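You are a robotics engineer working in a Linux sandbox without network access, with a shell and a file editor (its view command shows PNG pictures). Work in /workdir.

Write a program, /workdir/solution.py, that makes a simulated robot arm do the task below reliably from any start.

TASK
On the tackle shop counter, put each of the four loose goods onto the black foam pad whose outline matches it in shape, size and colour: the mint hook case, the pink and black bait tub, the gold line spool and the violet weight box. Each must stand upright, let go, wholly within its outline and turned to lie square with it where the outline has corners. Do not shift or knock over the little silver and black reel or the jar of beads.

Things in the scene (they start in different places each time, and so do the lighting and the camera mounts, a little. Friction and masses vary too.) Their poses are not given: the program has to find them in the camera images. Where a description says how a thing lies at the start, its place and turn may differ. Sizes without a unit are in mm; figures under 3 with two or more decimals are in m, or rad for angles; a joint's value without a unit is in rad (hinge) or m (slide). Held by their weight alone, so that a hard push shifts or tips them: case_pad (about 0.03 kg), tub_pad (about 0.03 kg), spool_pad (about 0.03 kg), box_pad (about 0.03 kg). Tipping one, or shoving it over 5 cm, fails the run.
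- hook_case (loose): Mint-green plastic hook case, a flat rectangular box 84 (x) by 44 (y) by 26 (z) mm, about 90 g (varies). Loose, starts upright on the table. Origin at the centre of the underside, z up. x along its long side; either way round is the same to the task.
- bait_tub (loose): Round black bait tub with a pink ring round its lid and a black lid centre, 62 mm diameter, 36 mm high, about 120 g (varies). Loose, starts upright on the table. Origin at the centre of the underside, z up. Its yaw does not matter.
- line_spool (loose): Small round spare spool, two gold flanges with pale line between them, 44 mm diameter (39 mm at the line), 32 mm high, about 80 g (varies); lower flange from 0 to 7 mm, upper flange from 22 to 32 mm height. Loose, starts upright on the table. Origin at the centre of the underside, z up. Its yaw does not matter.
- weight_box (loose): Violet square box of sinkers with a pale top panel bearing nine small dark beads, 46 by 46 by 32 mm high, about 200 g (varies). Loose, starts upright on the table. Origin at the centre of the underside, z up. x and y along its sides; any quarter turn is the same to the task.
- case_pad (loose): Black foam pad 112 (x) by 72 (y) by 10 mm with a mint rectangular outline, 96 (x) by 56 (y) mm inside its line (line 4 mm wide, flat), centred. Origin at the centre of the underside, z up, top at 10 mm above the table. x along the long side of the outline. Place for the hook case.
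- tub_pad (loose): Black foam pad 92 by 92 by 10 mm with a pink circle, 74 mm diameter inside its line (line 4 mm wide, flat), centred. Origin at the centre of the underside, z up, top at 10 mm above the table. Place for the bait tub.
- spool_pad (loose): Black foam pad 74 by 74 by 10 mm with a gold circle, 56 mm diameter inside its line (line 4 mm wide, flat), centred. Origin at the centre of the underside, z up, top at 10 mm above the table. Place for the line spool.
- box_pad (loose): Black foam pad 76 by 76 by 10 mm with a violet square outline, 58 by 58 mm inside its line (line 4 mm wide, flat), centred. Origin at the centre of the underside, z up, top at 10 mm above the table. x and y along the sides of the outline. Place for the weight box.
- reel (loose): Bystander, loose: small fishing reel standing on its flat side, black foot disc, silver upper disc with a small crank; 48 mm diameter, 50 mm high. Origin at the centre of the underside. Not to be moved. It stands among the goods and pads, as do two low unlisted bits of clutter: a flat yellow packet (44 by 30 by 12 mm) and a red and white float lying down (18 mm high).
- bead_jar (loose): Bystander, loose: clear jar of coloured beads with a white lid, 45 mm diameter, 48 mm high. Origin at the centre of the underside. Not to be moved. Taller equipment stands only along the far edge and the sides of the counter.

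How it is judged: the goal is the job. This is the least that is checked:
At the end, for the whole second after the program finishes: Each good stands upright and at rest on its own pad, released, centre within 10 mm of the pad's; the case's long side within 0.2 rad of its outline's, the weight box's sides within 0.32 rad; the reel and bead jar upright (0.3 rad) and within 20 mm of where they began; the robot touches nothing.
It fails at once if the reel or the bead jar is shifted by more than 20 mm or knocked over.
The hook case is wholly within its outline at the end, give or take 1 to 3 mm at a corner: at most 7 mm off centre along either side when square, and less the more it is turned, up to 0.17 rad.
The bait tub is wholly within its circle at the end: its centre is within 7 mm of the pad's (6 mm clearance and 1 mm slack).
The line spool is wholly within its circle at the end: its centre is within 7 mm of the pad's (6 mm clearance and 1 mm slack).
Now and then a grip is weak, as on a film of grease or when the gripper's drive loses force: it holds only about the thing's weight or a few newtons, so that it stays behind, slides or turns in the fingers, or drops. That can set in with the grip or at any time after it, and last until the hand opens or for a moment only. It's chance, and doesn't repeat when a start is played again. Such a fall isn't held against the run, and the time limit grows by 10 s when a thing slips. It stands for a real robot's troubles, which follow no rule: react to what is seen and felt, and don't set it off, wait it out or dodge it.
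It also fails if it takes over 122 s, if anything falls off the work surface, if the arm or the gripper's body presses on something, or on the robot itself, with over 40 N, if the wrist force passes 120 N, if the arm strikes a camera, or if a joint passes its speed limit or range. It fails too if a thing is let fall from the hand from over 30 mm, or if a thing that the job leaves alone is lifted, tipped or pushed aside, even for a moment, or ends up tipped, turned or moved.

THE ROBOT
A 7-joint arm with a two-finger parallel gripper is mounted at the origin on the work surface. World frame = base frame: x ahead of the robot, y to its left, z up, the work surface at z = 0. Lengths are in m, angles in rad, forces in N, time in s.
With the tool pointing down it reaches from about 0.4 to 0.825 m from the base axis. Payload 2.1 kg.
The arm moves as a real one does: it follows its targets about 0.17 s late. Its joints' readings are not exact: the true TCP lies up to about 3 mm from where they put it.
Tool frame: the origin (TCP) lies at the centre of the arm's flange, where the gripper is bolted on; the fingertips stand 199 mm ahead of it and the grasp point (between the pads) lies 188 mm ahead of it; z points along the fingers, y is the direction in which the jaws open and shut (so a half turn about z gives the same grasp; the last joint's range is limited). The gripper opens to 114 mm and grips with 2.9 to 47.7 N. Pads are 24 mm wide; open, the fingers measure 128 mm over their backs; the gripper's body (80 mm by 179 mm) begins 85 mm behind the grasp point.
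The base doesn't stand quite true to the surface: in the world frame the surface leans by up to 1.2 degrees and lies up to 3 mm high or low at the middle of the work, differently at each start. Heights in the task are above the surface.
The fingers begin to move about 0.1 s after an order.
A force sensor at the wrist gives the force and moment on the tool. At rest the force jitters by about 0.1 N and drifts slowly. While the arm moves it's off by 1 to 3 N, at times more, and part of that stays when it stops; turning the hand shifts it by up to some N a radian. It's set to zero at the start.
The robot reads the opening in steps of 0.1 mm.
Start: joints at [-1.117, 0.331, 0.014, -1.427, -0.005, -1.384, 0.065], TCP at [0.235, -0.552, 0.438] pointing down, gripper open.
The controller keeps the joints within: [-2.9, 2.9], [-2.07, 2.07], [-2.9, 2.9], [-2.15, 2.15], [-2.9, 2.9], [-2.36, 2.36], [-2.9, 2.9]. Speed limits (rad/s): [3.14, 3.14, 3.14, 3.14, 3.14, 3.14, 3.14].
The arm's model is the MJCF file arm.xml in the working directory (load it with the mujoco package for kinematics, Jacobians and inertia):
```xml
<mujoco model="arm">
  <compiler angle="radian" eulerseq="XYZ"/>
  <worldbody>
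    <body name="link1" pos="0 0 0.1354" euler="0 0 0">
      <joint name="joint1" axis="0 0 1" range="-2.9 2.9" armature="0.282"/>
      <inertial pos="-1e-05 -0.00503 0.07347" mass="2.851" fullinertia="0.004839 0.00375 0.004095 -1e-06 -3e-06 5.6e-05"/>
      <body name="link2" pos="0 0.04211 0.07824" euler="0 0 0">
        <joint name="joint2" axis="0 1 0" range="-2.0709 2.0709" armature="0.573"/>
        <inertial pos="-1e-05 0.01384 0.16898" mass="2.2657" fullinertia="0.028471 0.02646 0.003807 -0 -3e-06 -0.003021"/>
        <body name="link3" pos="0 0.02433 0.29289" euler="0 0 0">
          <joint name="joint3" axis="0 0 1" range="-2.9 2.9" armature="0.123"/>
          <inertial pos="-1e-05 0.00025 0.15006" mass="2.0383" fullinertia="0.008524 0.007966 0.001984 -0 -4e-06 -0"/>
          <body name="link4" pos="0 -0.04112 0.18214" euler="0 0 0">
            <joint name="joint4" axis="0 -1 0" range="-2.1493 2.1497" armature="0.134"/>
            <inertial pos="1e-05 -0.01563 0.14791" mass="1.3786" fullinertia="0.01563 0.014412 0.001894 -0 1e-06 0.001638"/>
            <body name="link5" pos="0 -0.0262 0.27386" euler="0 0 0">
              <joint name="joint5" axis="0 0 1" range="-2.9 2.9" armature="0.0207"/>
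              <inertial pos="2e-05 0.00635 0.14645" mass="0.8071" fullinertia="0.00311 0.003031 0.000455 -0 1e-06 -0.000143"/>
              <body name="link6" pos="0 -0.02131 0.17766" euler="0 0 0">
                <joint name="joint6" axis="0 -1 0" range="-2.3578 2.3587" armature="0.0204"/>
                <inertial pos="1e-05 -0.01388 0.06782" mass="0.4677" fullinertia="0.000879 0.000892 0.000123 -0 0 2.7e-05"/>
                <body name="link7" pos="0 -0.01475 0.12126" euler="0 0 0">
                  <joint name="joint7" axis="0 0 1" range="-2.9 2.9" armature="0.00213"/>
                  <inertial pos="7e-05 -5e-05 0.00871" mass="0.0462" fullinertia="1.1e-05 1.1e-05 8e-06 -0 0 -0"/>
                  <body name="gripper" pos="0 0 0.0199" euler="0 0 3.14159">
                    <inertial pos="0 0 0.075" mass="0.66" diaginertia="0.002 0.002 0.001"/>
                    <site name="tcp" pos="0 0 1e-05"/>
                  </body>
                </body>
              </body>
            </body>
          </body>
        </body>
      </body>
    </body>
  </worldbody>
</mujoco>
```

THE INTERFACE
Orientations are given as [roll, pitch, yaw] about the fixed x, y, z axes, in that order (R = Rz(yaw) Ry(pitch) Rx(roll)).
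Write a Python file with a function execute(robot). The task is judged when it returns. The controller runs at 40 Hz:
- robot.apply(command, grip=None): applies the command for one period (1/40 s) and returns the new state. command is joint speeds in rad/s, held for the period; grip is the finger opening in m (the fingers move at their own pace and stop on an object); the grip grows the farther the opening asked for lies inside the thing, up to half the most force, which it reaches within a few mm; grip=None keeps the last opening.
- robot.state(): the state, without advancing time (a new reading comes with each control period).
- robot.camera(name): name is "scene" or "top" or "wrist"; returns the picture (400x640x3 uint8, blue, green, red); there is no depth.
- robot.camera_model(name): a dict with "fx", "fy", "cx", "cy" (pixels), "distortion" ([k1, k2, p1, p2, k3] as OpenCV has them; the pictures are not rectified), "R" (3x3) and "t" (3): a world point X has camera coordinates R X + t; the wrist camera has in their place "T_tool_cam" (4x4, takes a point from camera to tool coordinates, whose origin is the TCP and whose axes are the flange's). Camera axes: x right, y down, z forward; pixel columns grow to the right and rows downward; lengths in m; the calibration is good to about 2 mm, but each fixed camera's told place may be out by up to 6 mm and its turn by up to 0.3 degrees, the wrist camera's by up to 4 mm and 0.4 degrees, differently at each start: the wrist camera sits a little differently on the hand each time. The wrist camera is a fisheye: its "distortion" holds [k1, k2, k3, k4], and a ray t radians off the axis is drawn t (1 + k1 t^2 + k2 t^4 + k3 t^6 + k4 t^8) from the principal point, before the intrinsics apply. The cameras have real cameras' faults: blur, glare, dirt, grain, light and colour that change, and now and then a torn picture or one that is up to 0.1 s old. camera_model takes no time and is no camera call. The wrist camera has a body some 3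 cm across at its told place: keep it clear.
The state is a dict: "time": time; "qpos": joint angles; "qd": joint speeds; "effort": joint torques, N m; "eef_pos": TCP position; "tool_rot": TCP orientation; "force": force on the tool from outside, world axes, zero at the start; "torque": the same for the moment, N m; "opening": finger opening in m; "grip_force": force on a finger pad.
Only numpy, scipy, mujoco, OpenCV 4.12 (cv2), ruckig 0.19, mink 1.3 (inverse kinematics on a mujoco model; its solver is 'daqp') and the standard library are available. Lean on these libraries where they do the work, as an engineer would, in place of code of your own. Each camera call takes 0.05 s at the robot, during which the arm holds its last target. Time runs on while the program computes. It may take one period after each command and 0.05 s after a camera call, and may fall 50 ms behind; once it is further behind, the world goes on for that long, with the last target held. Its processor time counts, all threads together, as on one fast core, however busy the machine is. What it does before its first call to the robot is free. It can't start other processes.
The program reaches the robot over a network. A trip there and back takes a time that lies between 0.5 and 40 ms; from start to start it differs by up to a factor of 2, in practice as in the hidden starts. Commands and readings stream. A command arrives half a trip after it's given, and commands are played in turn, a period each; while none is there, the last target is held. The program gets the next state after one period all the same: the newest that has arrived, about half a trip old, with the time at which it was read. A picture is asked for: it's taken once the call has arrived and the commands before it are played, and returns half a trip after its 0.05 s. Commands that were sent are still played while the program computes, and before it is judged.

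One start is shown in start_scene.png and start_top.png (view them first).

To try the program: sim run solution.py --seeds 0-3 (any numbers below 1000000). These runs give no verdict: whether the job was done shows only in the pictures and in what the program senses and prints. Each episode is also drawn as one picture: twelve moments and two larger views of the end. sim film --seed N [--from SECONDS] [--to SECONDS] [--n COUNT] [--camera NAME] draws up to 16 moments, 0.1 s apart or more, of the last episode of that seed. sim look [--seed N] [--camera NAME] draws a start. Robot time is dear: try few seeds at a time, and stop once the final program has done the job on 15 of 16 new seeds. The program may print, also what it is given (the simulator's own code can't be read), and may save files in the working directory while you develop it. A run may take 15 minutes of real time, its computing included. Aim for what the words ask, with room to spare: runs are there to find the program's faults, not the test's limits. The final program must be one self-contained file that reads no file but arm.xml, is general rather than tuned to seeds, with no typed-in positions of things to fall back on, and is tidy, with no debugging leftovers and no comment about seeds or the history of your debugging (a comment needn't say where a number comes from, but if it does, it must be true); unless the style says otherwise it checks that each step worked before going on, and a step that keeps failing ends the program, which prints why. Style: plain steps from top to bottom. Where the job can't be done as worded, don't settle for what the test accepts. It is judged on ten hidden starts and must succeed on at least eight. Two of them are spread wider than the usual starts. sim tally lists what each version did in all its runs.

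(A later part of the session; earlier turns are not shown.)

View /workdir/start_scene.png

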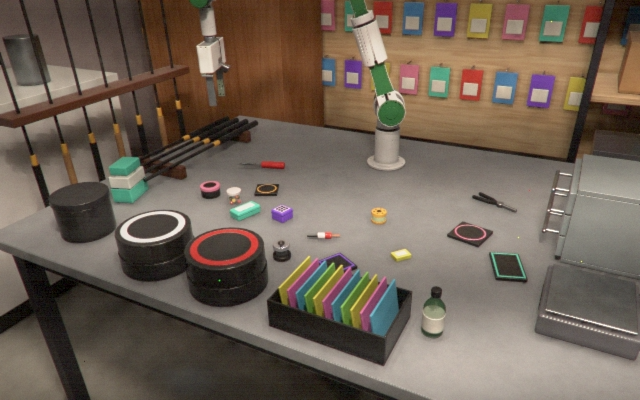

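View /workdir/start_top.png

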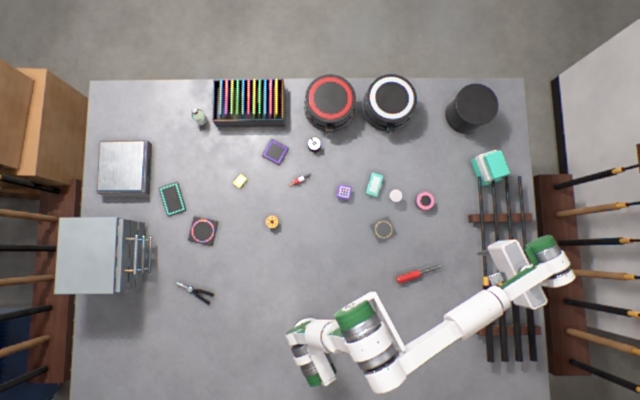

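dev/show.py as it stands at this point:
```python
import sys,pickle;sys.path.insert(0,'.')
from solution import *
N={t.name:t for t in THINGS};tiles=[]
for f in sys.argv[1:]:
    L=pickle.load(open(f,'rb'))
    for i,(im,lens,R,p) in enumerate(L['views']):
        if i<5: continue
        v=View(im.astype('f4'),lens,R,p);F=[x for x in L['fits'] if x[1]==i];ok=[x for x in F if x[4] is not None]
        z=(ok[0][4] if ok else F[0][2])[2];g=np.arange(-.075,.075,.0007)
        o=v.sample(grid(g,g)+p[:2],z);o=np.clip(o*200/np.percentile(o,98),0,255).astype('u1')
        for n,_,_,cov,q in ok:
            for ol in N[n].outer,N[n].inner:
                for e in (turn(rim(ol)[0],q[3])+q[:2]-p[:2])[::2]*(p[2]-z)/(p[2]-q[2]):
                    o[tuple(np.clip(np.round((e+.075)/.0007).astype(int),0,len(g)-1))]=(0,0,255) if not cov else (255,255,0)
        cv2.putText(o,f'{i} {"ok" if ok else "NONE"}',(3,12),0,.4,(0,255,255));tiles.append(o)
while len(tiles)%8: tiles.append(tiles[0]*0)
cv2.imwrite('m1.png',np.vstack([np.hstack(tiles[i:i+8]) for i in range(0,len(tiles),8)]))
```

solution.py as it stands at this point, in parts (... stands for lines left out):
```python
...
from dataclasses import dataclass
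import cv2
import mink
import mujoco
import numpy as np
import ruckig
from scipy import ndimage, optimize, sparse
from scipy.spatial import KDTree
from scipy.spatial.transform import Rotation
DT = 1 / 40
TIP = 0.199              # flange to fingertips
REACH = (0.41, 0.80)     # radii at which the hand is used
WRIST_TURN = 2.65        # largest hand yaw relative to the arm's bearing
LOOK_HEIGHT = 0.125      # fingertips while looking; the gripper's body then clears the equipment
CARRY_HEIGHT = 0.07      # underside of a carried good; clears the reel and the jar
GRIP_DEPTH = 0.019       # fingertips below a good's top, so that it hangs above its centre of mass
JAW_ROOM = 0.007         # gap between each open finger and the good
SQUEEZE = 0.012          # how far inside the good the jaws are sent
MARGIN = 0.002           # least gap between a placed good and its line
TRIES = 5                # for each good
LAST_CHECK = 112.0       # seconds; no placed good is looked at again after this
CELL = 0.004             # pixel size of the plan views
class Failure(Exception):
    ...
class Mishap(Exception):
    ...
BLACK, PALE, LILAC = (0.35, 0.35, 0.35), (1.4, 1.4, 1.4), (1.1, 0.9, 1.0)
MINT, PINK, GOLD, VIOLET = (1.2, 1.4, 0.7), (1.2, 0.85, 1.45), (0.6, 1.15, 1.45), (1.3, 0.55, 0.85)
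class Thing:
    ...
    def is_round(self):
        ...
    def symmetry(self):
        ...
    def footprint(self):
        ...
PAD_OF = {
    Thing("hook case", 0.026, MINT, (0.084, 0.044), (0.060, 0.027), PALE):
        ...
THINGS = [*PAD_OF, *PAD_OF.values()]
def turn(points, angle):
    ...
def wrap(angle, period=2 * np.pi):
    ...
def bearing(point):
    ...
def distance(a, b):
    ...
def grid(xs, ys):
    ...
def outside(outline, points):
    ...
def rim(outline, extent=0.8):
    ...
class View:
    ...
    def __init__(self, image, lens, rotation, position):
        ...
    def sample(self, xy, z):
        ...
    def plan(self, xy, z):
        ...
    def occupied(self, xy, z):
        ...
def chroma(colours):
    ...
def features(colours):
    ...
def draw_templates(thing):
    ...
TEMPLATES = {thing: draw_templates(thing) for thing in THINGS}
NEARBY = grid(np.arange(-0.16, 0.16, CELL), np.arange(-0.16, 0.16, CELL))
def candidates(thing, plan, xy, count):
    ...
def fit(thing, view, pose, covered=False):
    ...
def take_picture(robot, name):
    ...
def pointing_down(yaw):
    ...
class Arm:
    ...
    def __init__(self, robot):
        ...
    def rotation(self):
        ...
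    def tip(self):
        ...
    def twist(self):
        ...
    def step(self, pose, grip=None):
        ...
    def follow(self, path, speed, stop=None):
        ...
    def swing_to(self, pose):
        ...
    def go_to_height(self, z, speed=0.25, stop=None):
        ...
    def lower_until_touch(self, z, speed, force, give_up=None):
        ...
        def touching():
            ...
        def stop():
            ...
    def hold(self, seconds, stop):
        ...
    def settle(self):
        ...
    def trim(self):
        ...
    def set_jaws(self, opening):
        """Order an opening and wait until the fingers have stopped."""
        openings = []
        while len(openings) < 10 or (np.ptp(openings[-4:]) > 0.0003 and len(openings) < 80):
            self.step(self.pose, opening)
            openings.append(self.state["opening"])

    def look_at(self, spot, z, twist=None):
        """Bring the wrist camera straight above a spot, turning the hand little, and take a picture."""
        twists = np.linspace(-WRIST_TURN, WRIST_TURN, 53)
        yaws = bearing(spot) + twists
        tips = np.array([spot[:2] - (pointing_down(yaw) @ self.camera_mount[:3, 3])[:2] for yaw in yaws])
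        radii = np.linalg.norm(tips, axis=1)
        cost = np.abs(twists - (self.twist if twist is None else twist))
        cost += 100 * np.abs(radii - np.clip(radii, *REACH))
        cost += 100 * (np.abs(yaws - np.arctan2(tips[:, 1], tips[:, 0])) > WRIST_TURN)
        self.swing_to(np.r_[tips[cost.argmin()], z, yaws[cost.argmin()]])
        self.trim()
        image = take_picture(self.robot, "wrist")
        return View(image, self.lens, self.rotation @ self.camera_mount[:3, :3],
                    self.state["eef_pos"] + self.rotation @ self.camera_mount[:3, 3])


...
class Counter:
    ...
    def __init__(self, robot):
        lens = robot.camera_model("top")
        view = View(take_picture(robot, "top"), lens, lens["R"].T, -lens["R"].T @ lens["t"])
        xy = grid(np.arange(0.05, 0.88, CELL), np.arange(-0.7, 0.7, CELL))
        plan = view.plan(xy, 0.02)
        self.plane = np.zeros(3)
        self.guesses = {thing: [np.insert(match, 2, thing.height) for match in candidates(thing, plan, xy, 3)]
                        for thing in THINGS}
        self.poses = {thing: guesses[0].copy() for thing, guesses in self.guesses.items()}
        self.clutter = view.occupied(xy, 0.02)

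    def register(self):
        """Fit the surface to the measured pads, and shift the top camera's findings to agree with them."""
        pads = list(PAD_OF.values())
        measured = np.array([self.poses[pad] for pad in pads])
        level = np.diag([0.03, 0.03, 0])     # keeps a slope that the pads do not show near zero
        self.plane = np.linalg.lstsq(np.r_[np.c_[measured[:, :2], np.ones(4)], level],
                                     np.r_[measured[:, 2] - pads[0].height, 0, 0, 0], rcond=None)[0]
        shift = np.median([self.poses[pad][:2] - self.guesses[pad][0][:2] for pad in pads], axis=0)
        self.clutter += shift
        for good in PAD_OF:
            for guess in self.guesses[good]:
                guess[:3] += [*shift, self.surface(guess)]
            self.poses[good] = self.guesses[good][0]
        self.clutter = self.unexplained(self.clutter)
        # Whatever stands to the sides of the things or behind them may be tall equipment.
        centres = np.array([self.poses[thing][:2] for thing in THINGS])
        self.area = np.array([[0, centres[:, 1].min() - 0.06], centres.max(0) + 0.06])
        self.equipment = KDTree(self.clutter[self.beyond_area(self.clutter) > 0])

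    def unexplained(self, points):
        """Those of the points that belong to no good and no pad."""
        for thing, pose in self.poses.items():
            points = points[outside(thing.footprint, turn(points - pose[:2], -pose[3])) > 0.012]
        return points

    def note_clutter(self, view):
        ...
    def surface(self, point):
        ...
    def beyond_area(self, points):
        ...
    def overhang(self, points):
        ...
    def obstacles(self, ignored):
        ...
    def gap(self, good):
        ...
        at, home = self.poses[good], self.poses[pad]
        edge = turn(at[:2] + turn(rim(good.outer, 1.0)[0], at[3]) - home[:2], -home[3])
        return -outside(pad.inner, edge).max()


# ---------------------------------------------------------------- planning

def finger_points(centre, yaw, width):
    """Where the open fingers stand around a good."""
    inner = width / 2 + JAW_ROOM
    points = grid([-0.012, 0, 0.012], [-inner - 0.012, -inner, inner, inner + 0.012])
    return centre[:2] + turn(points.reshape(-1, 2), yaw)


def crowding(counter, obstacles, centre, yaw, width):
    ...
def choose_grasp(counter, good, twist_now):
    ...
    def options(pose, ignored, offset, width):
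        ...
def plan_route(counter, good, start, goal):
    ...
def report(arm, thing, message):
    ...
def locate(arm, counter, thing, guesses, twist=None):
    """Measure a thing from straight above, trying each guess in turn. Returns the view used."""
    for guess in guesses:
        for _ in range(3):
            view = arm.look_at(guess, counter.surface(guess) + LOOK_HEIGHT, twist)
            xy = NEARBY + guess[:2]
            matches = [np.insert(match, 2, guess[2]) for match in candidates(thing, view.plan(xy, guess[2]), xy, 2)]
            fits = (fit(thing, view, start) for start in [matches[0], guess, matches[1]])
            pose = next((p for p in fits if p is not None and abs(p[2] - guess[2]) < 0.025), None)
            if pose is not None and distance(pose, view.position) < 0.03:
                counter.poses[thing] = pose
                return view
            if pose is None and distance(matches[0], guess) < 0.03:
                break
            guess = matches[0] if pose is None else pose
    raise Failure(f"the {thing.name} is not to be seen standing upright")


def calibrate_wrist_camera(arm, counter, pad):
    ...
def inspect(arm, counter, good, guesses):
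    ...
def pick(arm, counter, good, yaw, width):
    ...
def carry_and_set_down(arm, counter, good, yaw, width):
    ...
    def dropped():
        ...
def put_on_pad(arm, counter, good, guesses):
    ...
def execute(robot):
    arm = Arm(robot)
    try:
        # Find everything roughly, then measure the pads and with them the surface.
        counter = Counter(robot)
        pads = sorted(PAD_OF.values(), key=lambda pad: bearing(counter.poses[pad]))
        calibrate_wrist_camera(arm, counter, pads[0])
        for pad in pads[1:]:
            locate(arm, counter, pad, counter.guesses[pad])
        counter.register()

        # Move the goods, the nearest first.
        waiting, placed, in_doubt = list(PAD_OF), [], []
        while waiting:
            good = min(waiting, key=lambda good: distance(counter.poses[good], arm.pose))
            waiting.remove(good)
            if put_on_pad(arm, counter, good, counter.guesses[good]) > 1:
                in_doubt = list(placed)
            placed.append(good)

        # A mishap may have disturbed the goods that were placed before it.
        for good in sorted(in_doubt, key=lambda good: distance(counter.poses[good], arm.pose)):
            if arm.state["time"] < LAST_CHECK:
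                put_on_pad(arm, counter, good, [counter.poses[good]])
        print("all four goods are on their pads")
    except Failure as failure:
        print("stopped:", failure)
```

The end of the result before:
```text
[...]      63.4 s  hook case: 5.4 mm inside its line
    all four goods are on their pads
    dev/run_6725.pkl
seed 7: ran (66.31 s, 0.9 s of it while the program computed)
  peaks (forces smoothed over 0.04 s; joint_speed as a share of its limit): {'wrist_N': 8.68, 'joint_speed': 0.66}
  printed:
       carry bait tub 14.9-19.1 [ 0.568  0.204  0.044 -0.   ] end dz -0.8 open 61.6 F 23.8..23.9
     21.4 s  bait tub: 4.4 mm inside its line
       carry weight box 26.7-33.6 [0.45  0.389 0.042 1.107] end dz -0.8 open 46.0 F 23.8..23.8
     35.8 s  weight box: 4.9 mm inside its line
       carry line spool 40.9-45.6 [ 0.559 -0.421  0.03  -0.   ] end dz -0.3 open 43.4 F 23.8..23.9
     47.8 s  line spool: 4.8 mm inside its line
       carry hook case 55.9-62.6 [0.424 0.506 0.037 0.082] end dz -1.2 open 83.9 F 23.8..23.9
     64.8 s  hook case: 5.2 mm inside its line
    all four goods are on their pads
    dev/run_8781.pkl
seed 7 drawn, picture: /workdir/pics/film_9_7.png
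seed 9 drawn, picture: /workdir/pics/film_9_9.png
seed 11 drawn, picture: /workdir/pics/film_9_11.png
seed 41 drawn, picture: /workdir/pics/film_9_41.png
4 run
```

```bash
cd /workdir; sim tally; python dev/show.py dev/run_3277.pkl dev/run_6961.pkl dev/run_6725.pkl dev/run_8781.pkl
cat > dev/f.py <<'E'
import pickle,sys,numpy as np
np.set_printoptions(precision=1,suppress=True,linewidth=150)
L=pickle.load(open(sys.argv[1],'rb'))
for p,s,g in L['states']:
  if (len(sys.argv)==2 and np.linalg.norm(s['force'])>7) or (len(sys.argv)>2 and float(sys.argv[2])<s['time']<float(sys.argv[3])): print(round(s['time'],2),p[:3]*1e3,(s['eef_pos']-[0,0,.199])*1e3,s['force'],round(s['opening']*1e3,1),round(s['grip_force'],1))
E
python dev/f.py dev/run_6961.pkl | awk 'NR%3==1'; echo; python dev/f.py dev/run_3277.pkl | awk 'NR%3==1'
```

View /workdir/m1.png

```text
version 1, probe.py: 1 runs, on seeds 0; peak wrist force 0 N, highest fall 0 mm, largest shift of a thing to be left alone 0 mm
version 2, probe.py: 2 runs, on seeds 0-1; peak wrist force 2 N, highest fall 0 mm, largest shift of a thing to be left alone 0 mm
version 3, dbg.py: 2 runs, on seeds 0-1; peak wrist force 8 N, highest fall 0 mm, largest shift of a thing to be left alone 0 mm
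version 4, dbg.py: 4 runs, on seeds 7,9,11,41; peak wrist force 20 N, highest fall 0 mm, largest shift of a thing to be left alone 0 mm
The program as it stands hasn't run.
22.26 [405.6 495.7  11.6] [405.5 495.9  11.5] [-1.3 -1.2  7.3] 83.9 23.9
22.33 [405.6 495.7  11.6] [405.7 496.1  11.4] [-1.2 -0.4  7.9] 83.8 23.9
24.18 [376.7 566.6 119.3] [381.2 557.5 119.5] [-2.2 -6.8  3.2] 98.0 2.9
24.26 [376.7 566.6 119.3] [380.6 558.9 119.6] [-1.3 -9.6  4.6] 98.0 4.8
24.48 [376.8 566.6 119.3] [380.9 559.2 119.5] [-2.2 -9.9  5.3] 98.0 5.0
24.56 [378.  565.5 119.3] [380.8 559.5 119.5] [ -2.1 -11.9   5.9] 98.0 6.1
24.63 [383.3 560.8 119.3] [381.  559.6 119.4] [ -3.  -14.8   7.2] 98.0 7.5
24.71 [393.9 551.1 119.4] [381.4 559.3 119.2] [ -4.8 -16.5   7.8] 98.0 8.2
24.78 [409.4 535.9 119.6] [383.3 557.8 118.6] [ -8.5 -15.8   9.4] 98.1 8.1
24.86 [429.4 515.  119.8] [385.8 555.5 117.4] [-12.9 -12.3   9.2] 98.1 7.6
33.72 [488.4 -44.3  20.5] [488.3 -44.3  24.5] [-1.   1.2  9.3] 61.6 23.9
33.82 [488.4 -44.3  24.5] [488.4 -44.1  24.4] [-0.6  0.7  9.3] 61.6 23.9

20.81 [ 410.3 -198.3   24.1] [ 410.2 -198.4   28.2] [-1.7  1.9  7.3] 43.4 23.9
20.88 [ 410.3 -198.3   28.2] [ 410.4 -198.3   28.1] [-3.4  1.7 12. ] 43.4 23.8
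32.01 [ 495.2 -379.8   32. ] [ 495.4 -379.9   31.9] [-2.3  1.2  6.6] 61.6 23.9
46.47 [464.6 483.6  16.5] [464.4 483.9  16.4] [-2.4  0.1  6.7] 43.9 23.8
46.54 [464.6 483.6  16.5] [464.5 484.   16.4] [-1.9  0.1  7.5] 43.9 23.8
```

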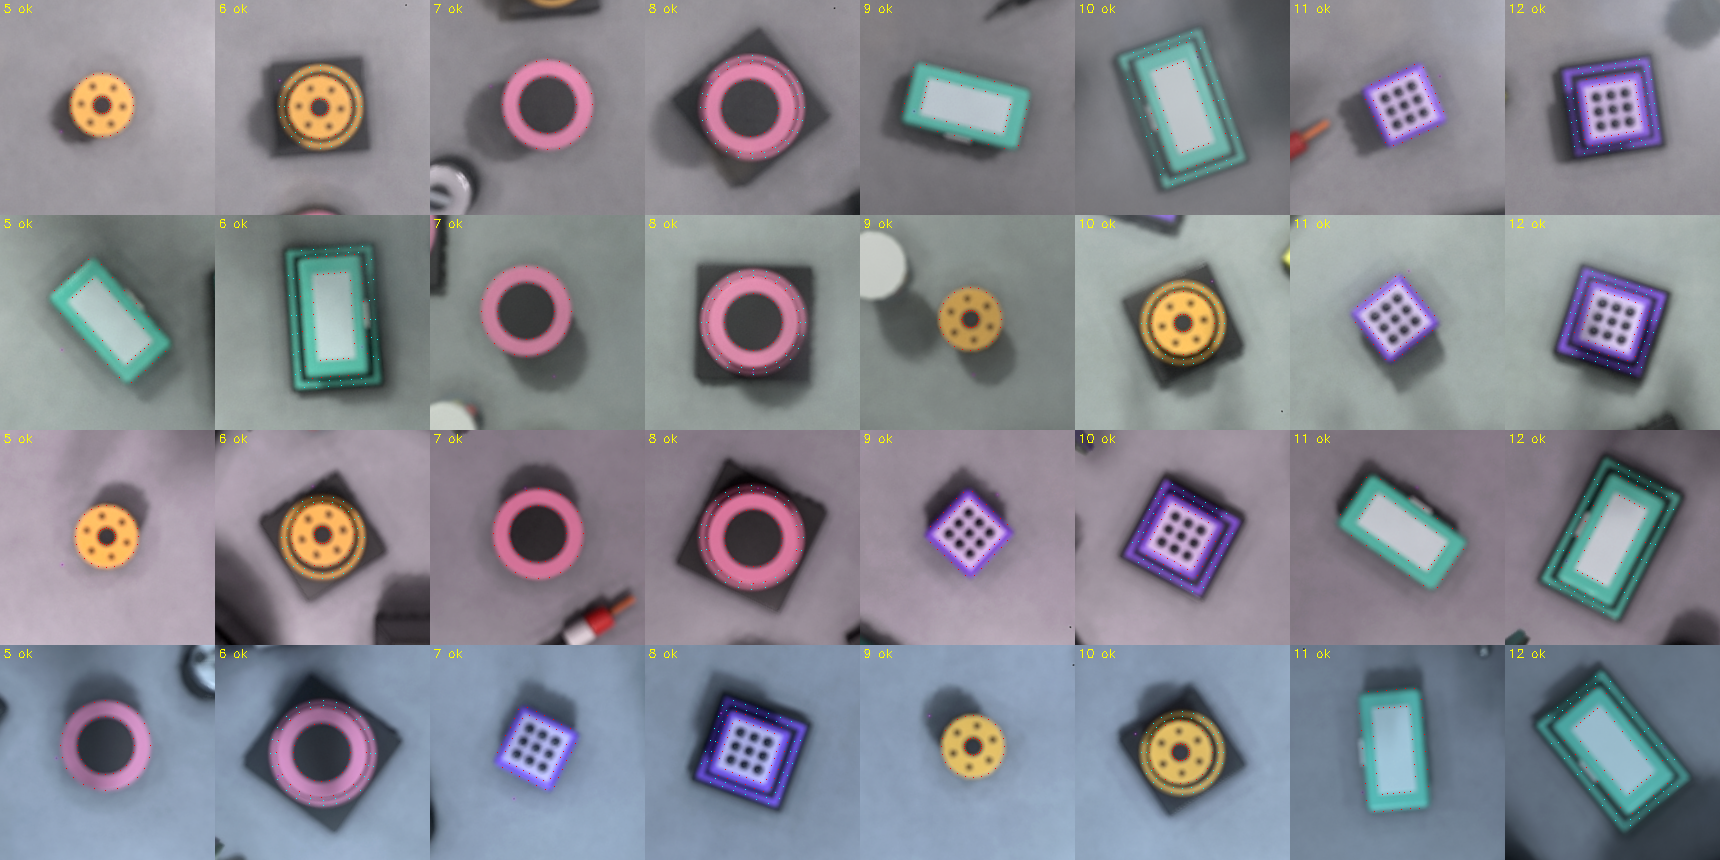

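```bash
cd /workdir; python - <<'E'
s=open('solution.py').read()
def rep(a,b):
    global s
    assert s.count(a)==1,a
    s=s.replace(a,b)
a=s.index("    def look_at(");b=s.index("        self.trim()\n        image")
s=s[:a]+'''    def look_from(self, pose):
        """Go to a pose and take a picture with the wrist camera."""
        self.swing_to(pose)
'''+s[b:]
a=s.index("        # Whatever stands to the sides");b=s.index("    def unexplained")
s=s[:a]+'''        self.find_equipment()

    def find_equipment(self):
        """Whatever stands to the sides of the things or behind them may be tall equipment."""
        centres = np.array([pose[:2] for pose in self.poses.values()])
        self.area = np.array([[0, centres[:, 1].min() - 0.06], centres.max(0) + 0.06])
        self.equipment = KDTree(self.clutter[self.beyond_area(self.clutter) > 0])

'''+s[b:]
rep("        self.clutter = view.occupied(xy, 0.02)\n","        self.clutter = view.occupied(xy, 0.02)\n        self.find_equipment()\n")
rep('''def finger_points(''','''def look_pose(arm, counter, spot, twist):
    """A hand pose near the given twist with the camera straight above a spot and the fingers clear."""
    twists = np.linspace(-WRIST_TURN, WRIST_TURN, 53)
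    yaws = bearing(spot) + twists
    tips = np.array([spot[:2] - (pointing_down(yaw) @ arm.camera_mount[:3, 3])[:2] for yaw in yaws])
    radii = np.linalg.norm(tips, axis=1)
    cost = np.abs(twists - twist) + 100 * np.abs(radii - np.clip(radii, *REACH))
    cost += 100 * np.maximum(counter.overhang(tips) + 0.08, 0)
    cost += 100 * (np.abs(yaws - np.arctan2(tips[:, 1], tips[:, 0])) > WRIST_TURN)
    return np.r_[tips[cost.argmin()], counter.surface(spot) + LOOK_HEIGHT, yaws[cost.argmin()]]


def finger_points(''')
rep("arm.look_at(guess, counter.surface(guess) + LOOK_HEIGHT, twist)","arm.look_from(look_pose(arm, counter, guess, arm.twist if twist is None else twist))")
rep('''        pads = sorted(PAD_OF.values(), key=lambda pad: bearing(counter.poses[pad]))
        calibrate_wrist_camera(arm, counter, pads[0])
        for pad in pads[1:]:
''','''        innermost, *others = sorted(PAD_OF.values(), key=lambda pad: counter.overhang(counter.poses[pad][:2]))
        arm.step(arm.pose, grip=0.05)
        calibrate_wrist_camera(arm, counter, innermost)
        for pad in sorted(others, key=lambda pad: bearing(counter.poses[pad])):
''')
open('solution.py','w').write(s)
E
cat > dev/inject.py <<'E'

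_c2=carry_and_set_down;_seen=[];_s2=Arm.step
def carry_and_set_down(arm,counter,good,yaw,width):
    if good in _seen: return _c2(arm,counter,good,yaw,width)
    k=len(_seen);_seen.append(good);st=dict(n=0,t=None);at=counter.poses[good].copy();home=counter.poses[PAD_OF[good]]
    def s(self,pose,grip=None):
        st['n']+=1;d=distance(self.pose,home)
        if st['t'] is None and [d<distance(at,home)/2,d<.075,st['n']>1,d<.012][k]: st['t']=st['n'];grip=width+.002
        elif st['t'] and st['n']==st['t']+(20 if k==2 else 9): grip=width-SQUEEZE
        _s2(self,pose,grip)
    Arm.step=s
    try:_c2(arm,counter,good,yaw,width)
    finally: Arm.step=_s2
E
cat solution.py dev/wrap.py dev/inject.py > dbg.py; sim run dbg.py --seeds 11,2
```

```text
seed 11: ran (54.39 s, 0.78 s of it while the program computed)
  peaks (forces smoothed over 0.04 s; joint_speed as a share of its limit): {'wrist_N': 6.87, 'joint_speed': 0.65}
  printed:
       carry hook case 18.5-20.1 [0.391 0.382 0.021 0.732] end dz 61.4 open 75.4 F 0.0..23.8
     20.1 s  hook case: it slipped out of the fingers
       carry hook case 28.0-31.4 [0.417 0.439 0.021 0.096] end dz -0.7 open 83.9 F 23.8..23.8
     34.3 s  hook case: 4.4 mm inside its line
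       carry bait tub 39.7-41.3 [0.555 0.069 0.034 0.   ] end dz 60.8 open 54.4 F 0.0..23.8
     41.3 s  bait tub: it slipped out of the fingers
    stopped: the bait tub is not to be seen standing upright
    dev/run_6961.pkl
seed 2: ran (49.45 s, 0.83 s of it while the program computed)
  peaks (forces smoothed over 0.04 s; joint_speed as a share of its limit): {'wrist_N': 13.93, 'joint_speed': 0.65}
  printed:
       carry bait tub 15.8-18.4 [ 0.425  0.35   0.041 -0.   ] end dz 63.9 open 54.4 F 0.0..23.9
     18.4 s  bait tub: it slipped out of the fingers
       carry bait tub 25.2-29.1 [ 0.423  0.098  0.038 -0.   ] end dz 6.3 open 61.5 F 11.7..23.9
     31.4 s  bait tub: 4.5 mm inside its line
       carry hook case 37.3-39.2 [ 0.4   -0.284  0.022  2.301] end dz 60.4 open 35.3 F 0.0..23.8
     39.2 s  hook case: it slipped out of the fingers
    stopped: the hook case is not to be seen standing upright
    dev/run_23758.pkl
seed 2 drawn, picture: /workdir/pics/film_11_2.png
seed 11 drawn, picture: /workdir/pics/film_11_11.png
2 run
```

```bash
cd /workdir; cat > dev/raw.py <<'E'
import pickle,sys,cv2,numpy as np
t=[]
for a in sys.argv[1:]:
    f,ii=a.split(':');L=pickle.load(open(f,'rb'))
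    for i in ii.split(','):
        i=int(i)%len(L['views']);o=L['views'][i][0][:330,100:540].copy();cv2.putText(o,str(i),(5,20),0,.6,(0,255,255));t.append(o)
        print(i,L['views'][i][3].round(3),[(x[0],x[2].round(3).tolist(),None if x[4] is None else x[4].round(3).tolist()) for x in L['fits'] if x[1]==i])
while len(t)%4:t.append(t[0]*0)
cv2.imwrite('m1.png',np.vstack([np.hstack(t[i:i+4]) for i in range(0,len(t),4)]))
E
python dev/raw.py dev/run_6961.pkl:6,7,10,11,12,13 dev/run_23758.pkl:6,7,10,11,12,13
```

View /workdir/m1.png

```text
6 [0.407 0.491 0.298] [('hook case', [0.418, 0.439, 0.02, 0.0], None), ('hook case', [0.406, 0.491, 0.02, 0.066], None), ('hook case', [0.434, 0.491, 0.02, 1.571], None)]
7 [0.418 0.439 0.299] [('hook case', [0.418, 0.439, 0.02, 0.0], [0.417, 0.439, 0.024, 0.096])]
10 [ 0.492 -0.037  0.302] [('bait tub', [0.508, 0.018, 0.034, 0.0], None), ('bait tub', [0.492, -0.038, 0.034, 0.0], None), ('bait tub', [0.476, -0.074, 0.034, 0.0], None)]
11 [0.507 0.019 0.302] [('bait tub', [0.476, -0.066, 0.034, 0.0], None), ('bait tub', [0.508, 0.018, 0.034, 0.0], None), ('bait tub', [0.524, 0.014, 0.034, 0.0], None)]
12 [ 0.476 -0.066  0.303] [('bait tub', [0.512, 0.022, 0.034, 0.0], None), ('bait tub', [0.476, -0.066, 0.034, 0.0], None), ('bait tub', [0.472, -0.07, 0.034, 0.0], None)]
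13 [0.555 0.068 0.302] [('bait tub', [0.479, -0.051, 0.034, 0.0], None), ('bait tub', [0.555, 0.069, 0.034, 0.0], None), ('bait tub', [0.535, 0.201, 0.034, 0.0], None)]
6 [0.435 0.045 0.305] [('bait tub', [0.423, 0.097, 0.037, 0.0], [0.424, 0.098, 0.04, -0.0])]
7 [0.423 0.098 0.306] [('bait tub', [0.424, 0.098, 0.04, 0.0], [0.423, 0.098, 0.039, -0.0])]
10 [ 0.589 -0.312  0.301] [('hook case', [0.533, -0.351, 0.023, 2.88], None), ('hook case', [0.589, -0.311, 0.023, 2.701], None), ('hook case', [0.585, -0.359, 0.023, 0.0], None)]
11 [ 0.534 -0.35   0.301] [('hook case', [0.529, -0.351, 0.023, 2.88], None), ('hook case', [0.533, -0.351, 0.023, 2.88], None), ('hook case', [0.581, -0.359, 0.023, 0.0], None)]
12 [ 0.398 -0.285  0.3  ] [('hook case', [0.52, -0.356, 0.022, 2.618], None), ('hook case', [0.4, -0.284, 0.022, 2.301], None), ('hook case', [0.476, -0.332, 0.022, 2.618], None)]
13 [ 0.52  -0.356  0.301] [('hook case', [0.532, -0.352, 0.022, 2.88], None), ('hook case', [0.52, -0.356, 0.022, 2.618], None), ('hook case', [0.584, -0.36, 0.022, 0.0], None)]
```

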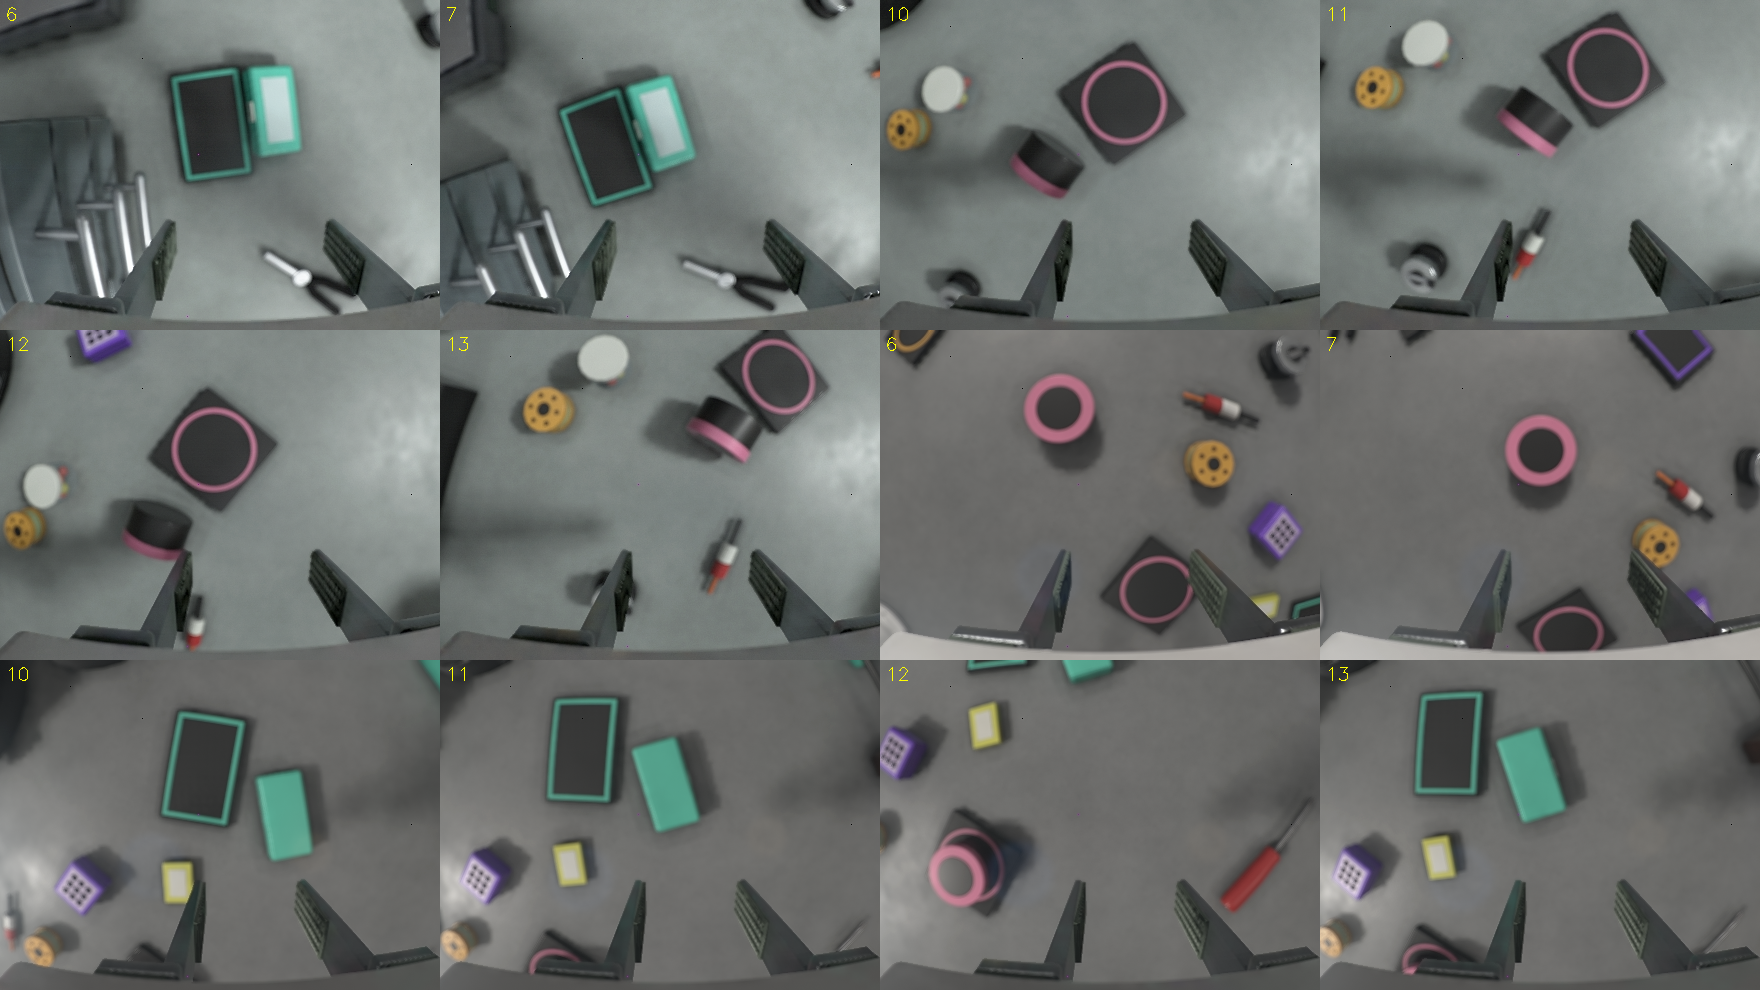

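```bash
cd /workdir; cat > dev/t4.py <<'E'
import sys,pickle,glob;sys.path.insert(0,'.')
import solution as S
from solution import *
tm=pickle.load(open('p0.pkl','rb'))['top'][0]
JAR=Thing('jar',.048,PALE,(.045,),(.01,),PALE)
REEL=Thing('reel',.045,(1.1,1.1,1.1),(.038,),(.016,),(.6,.6,.6),(.052,))
xy=grid(np.arange(.05,.88,CELL),np.arange(-.7,.7,CELL));rows=[[],[]]
def cand(th,plan):
    templates,window=draw_templates(th);b=len(window)//2
    P=cv2.copyMakeBorder(plan,b,b,b,b,cv2.BORDER_CONSTANT)
    sc=np.max([cv2.matchTemplate(P,t,cv2.TM_CCORR) for _,t in templates],0)/np.sqrt(cv2.filter2D((plan**2).sum(-1),-1,window)+.3)
    r=np.linalg.norm(xy,axis=-1);sc[(r>.81)|(r<.37)|(abs(xy[...,1])>.56)]=0;o=[]
    for _ in range(2):
        i=np.unravel_index(sc.argmax(),sc.shape);o.append((xy[i],sc[i]));sc[np.linalg.norm(xy-xy[i],axis=-1)<.05]=0
    return o
for f in sorted(glob.glob('dev/top/*')):
    v=View(cv2.imread(f).astype('f4'),tm,tm['R'].T,-tm['R'].T@tm['t']);P=v.plan(xy,.045)
    for k,th in enumerate((JAR,REEL)):
        c=cand(th,P);g=np.arange(-.05,.05,.0008);o=v.sample(grid(g,g)+c[0][0],.045).astype('u1')
        cv2.putText(o,'%s %.2f/%.2f'%(f[13:-4],c[0][1],c[1][1]),(2,12),0,.45,(0,0,255));rows[k].append(o)
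t=rows[0]+[o*0]*3+rows[1]+[o*0]*3
cv2.imwrite('m1.png',np.vstack([np.hstack(t[i:i+13]) for i in range(0,len(t),13)]))
E
python dev/t4.py
```

View /workdir/m1.png

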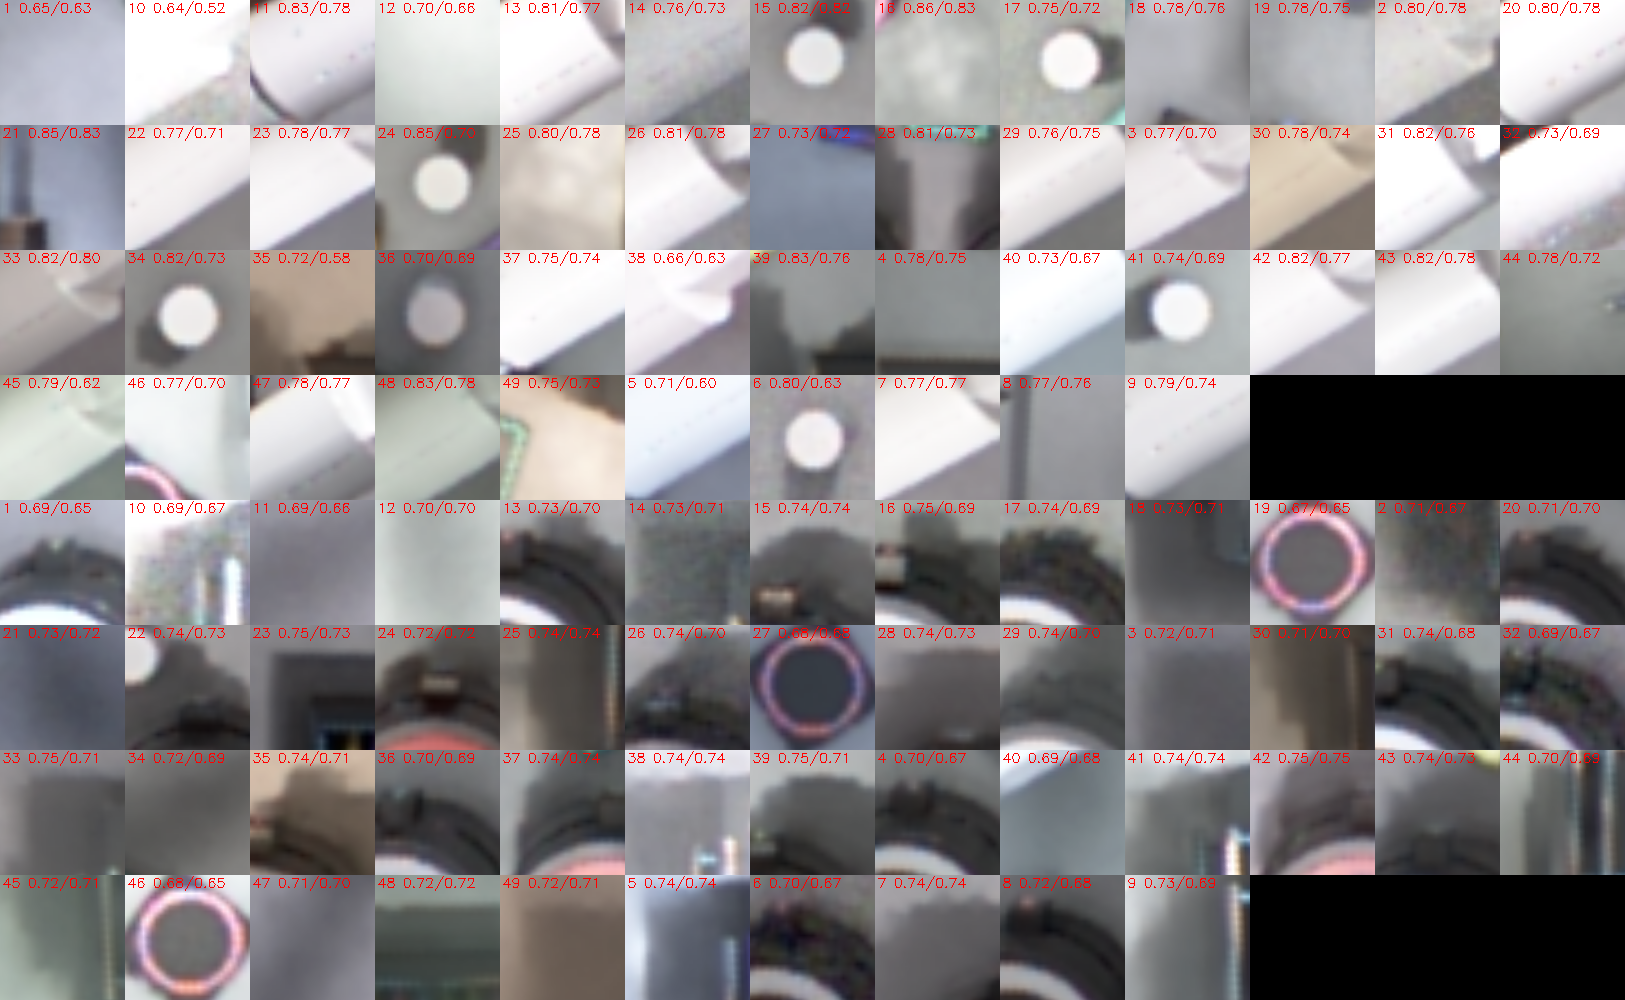

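```bash
cd /workdir; cat > dev/t4.py <<'E'
import sys,pickle,glob;sys.path.insert(0,'.')
from solution import *
tm=pickle.load(open('p0.pkl','rb'))['top'][0]
class Rb:
    def camera_model(s,n):return tm
    def camera(s,n):return im
C=.002
xy=grid(np.arange(.05,.88,C),np.arange(-.7,.7,C));rows=[[],[],[]]
def roundness(v,xy,z):
    L=np.log(cv2.GaussianBlur(v.sample(xy,z).mean(-1),(0,0),1.2)+5)
    gx,gy=np.gradient(L);g=gx+1j*gy
    field=g**2/(abs(g)**2+(2.5*np.median(abs(g)))**2)
    k=np.arange(-15,16)*C;K=grid(k,k)@[1,1j];ring=np.exp(-((abs(K)-.0215)/.003)**2)
    ker=ring*np.exp(2j*np.angle(K))/ring.sum()
    return cv2.filter2D(field.real,-1,ker.real)+cv2.filter2D(field.imag,-1,ker.imag)
for f in sorted(glob.glob('dev/top/*')):
    im=cv2.imread(f);c=Counter(Rb())
    v=View(im.astype('f4'),tm,tm['R'].T,-tm['R'].T@tm['t']);sc=roundness(v,xy,.045)
    r=np.linalg.norm(xy,axis=-1);sc[(r>.81)|(r<.37)]=0
    for t,p in c.poses.items(): sc[outside(t.footprint,turn(xy-p[:2],-p[3]))<.02]=0
    for k in range(3):
        i=np.unravel_index(sc.argmax(),sc.shape);g=np.arange(-.05,.05,.001);o=v.sample(grid(g,g)+xy[i],.045).astype('u1')
        cv2.putText(o,'%s %.2f'%(f[13:-4],sc[i]),(2,12),0,.45,(0,0,255));rows[k].append(o);sc[np.linalg.norm(xy-xy[i],axis=-1)<.05]=0
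t=sum([r+[o*0]*2 for r in rows],[])
cv2.imwrite('m1.png',np.vstack([np.hstack(t[i:i+17]) for i in range(0,len(t),17)]))
E
python dev/t4.py
```

View /workdir/m1.png

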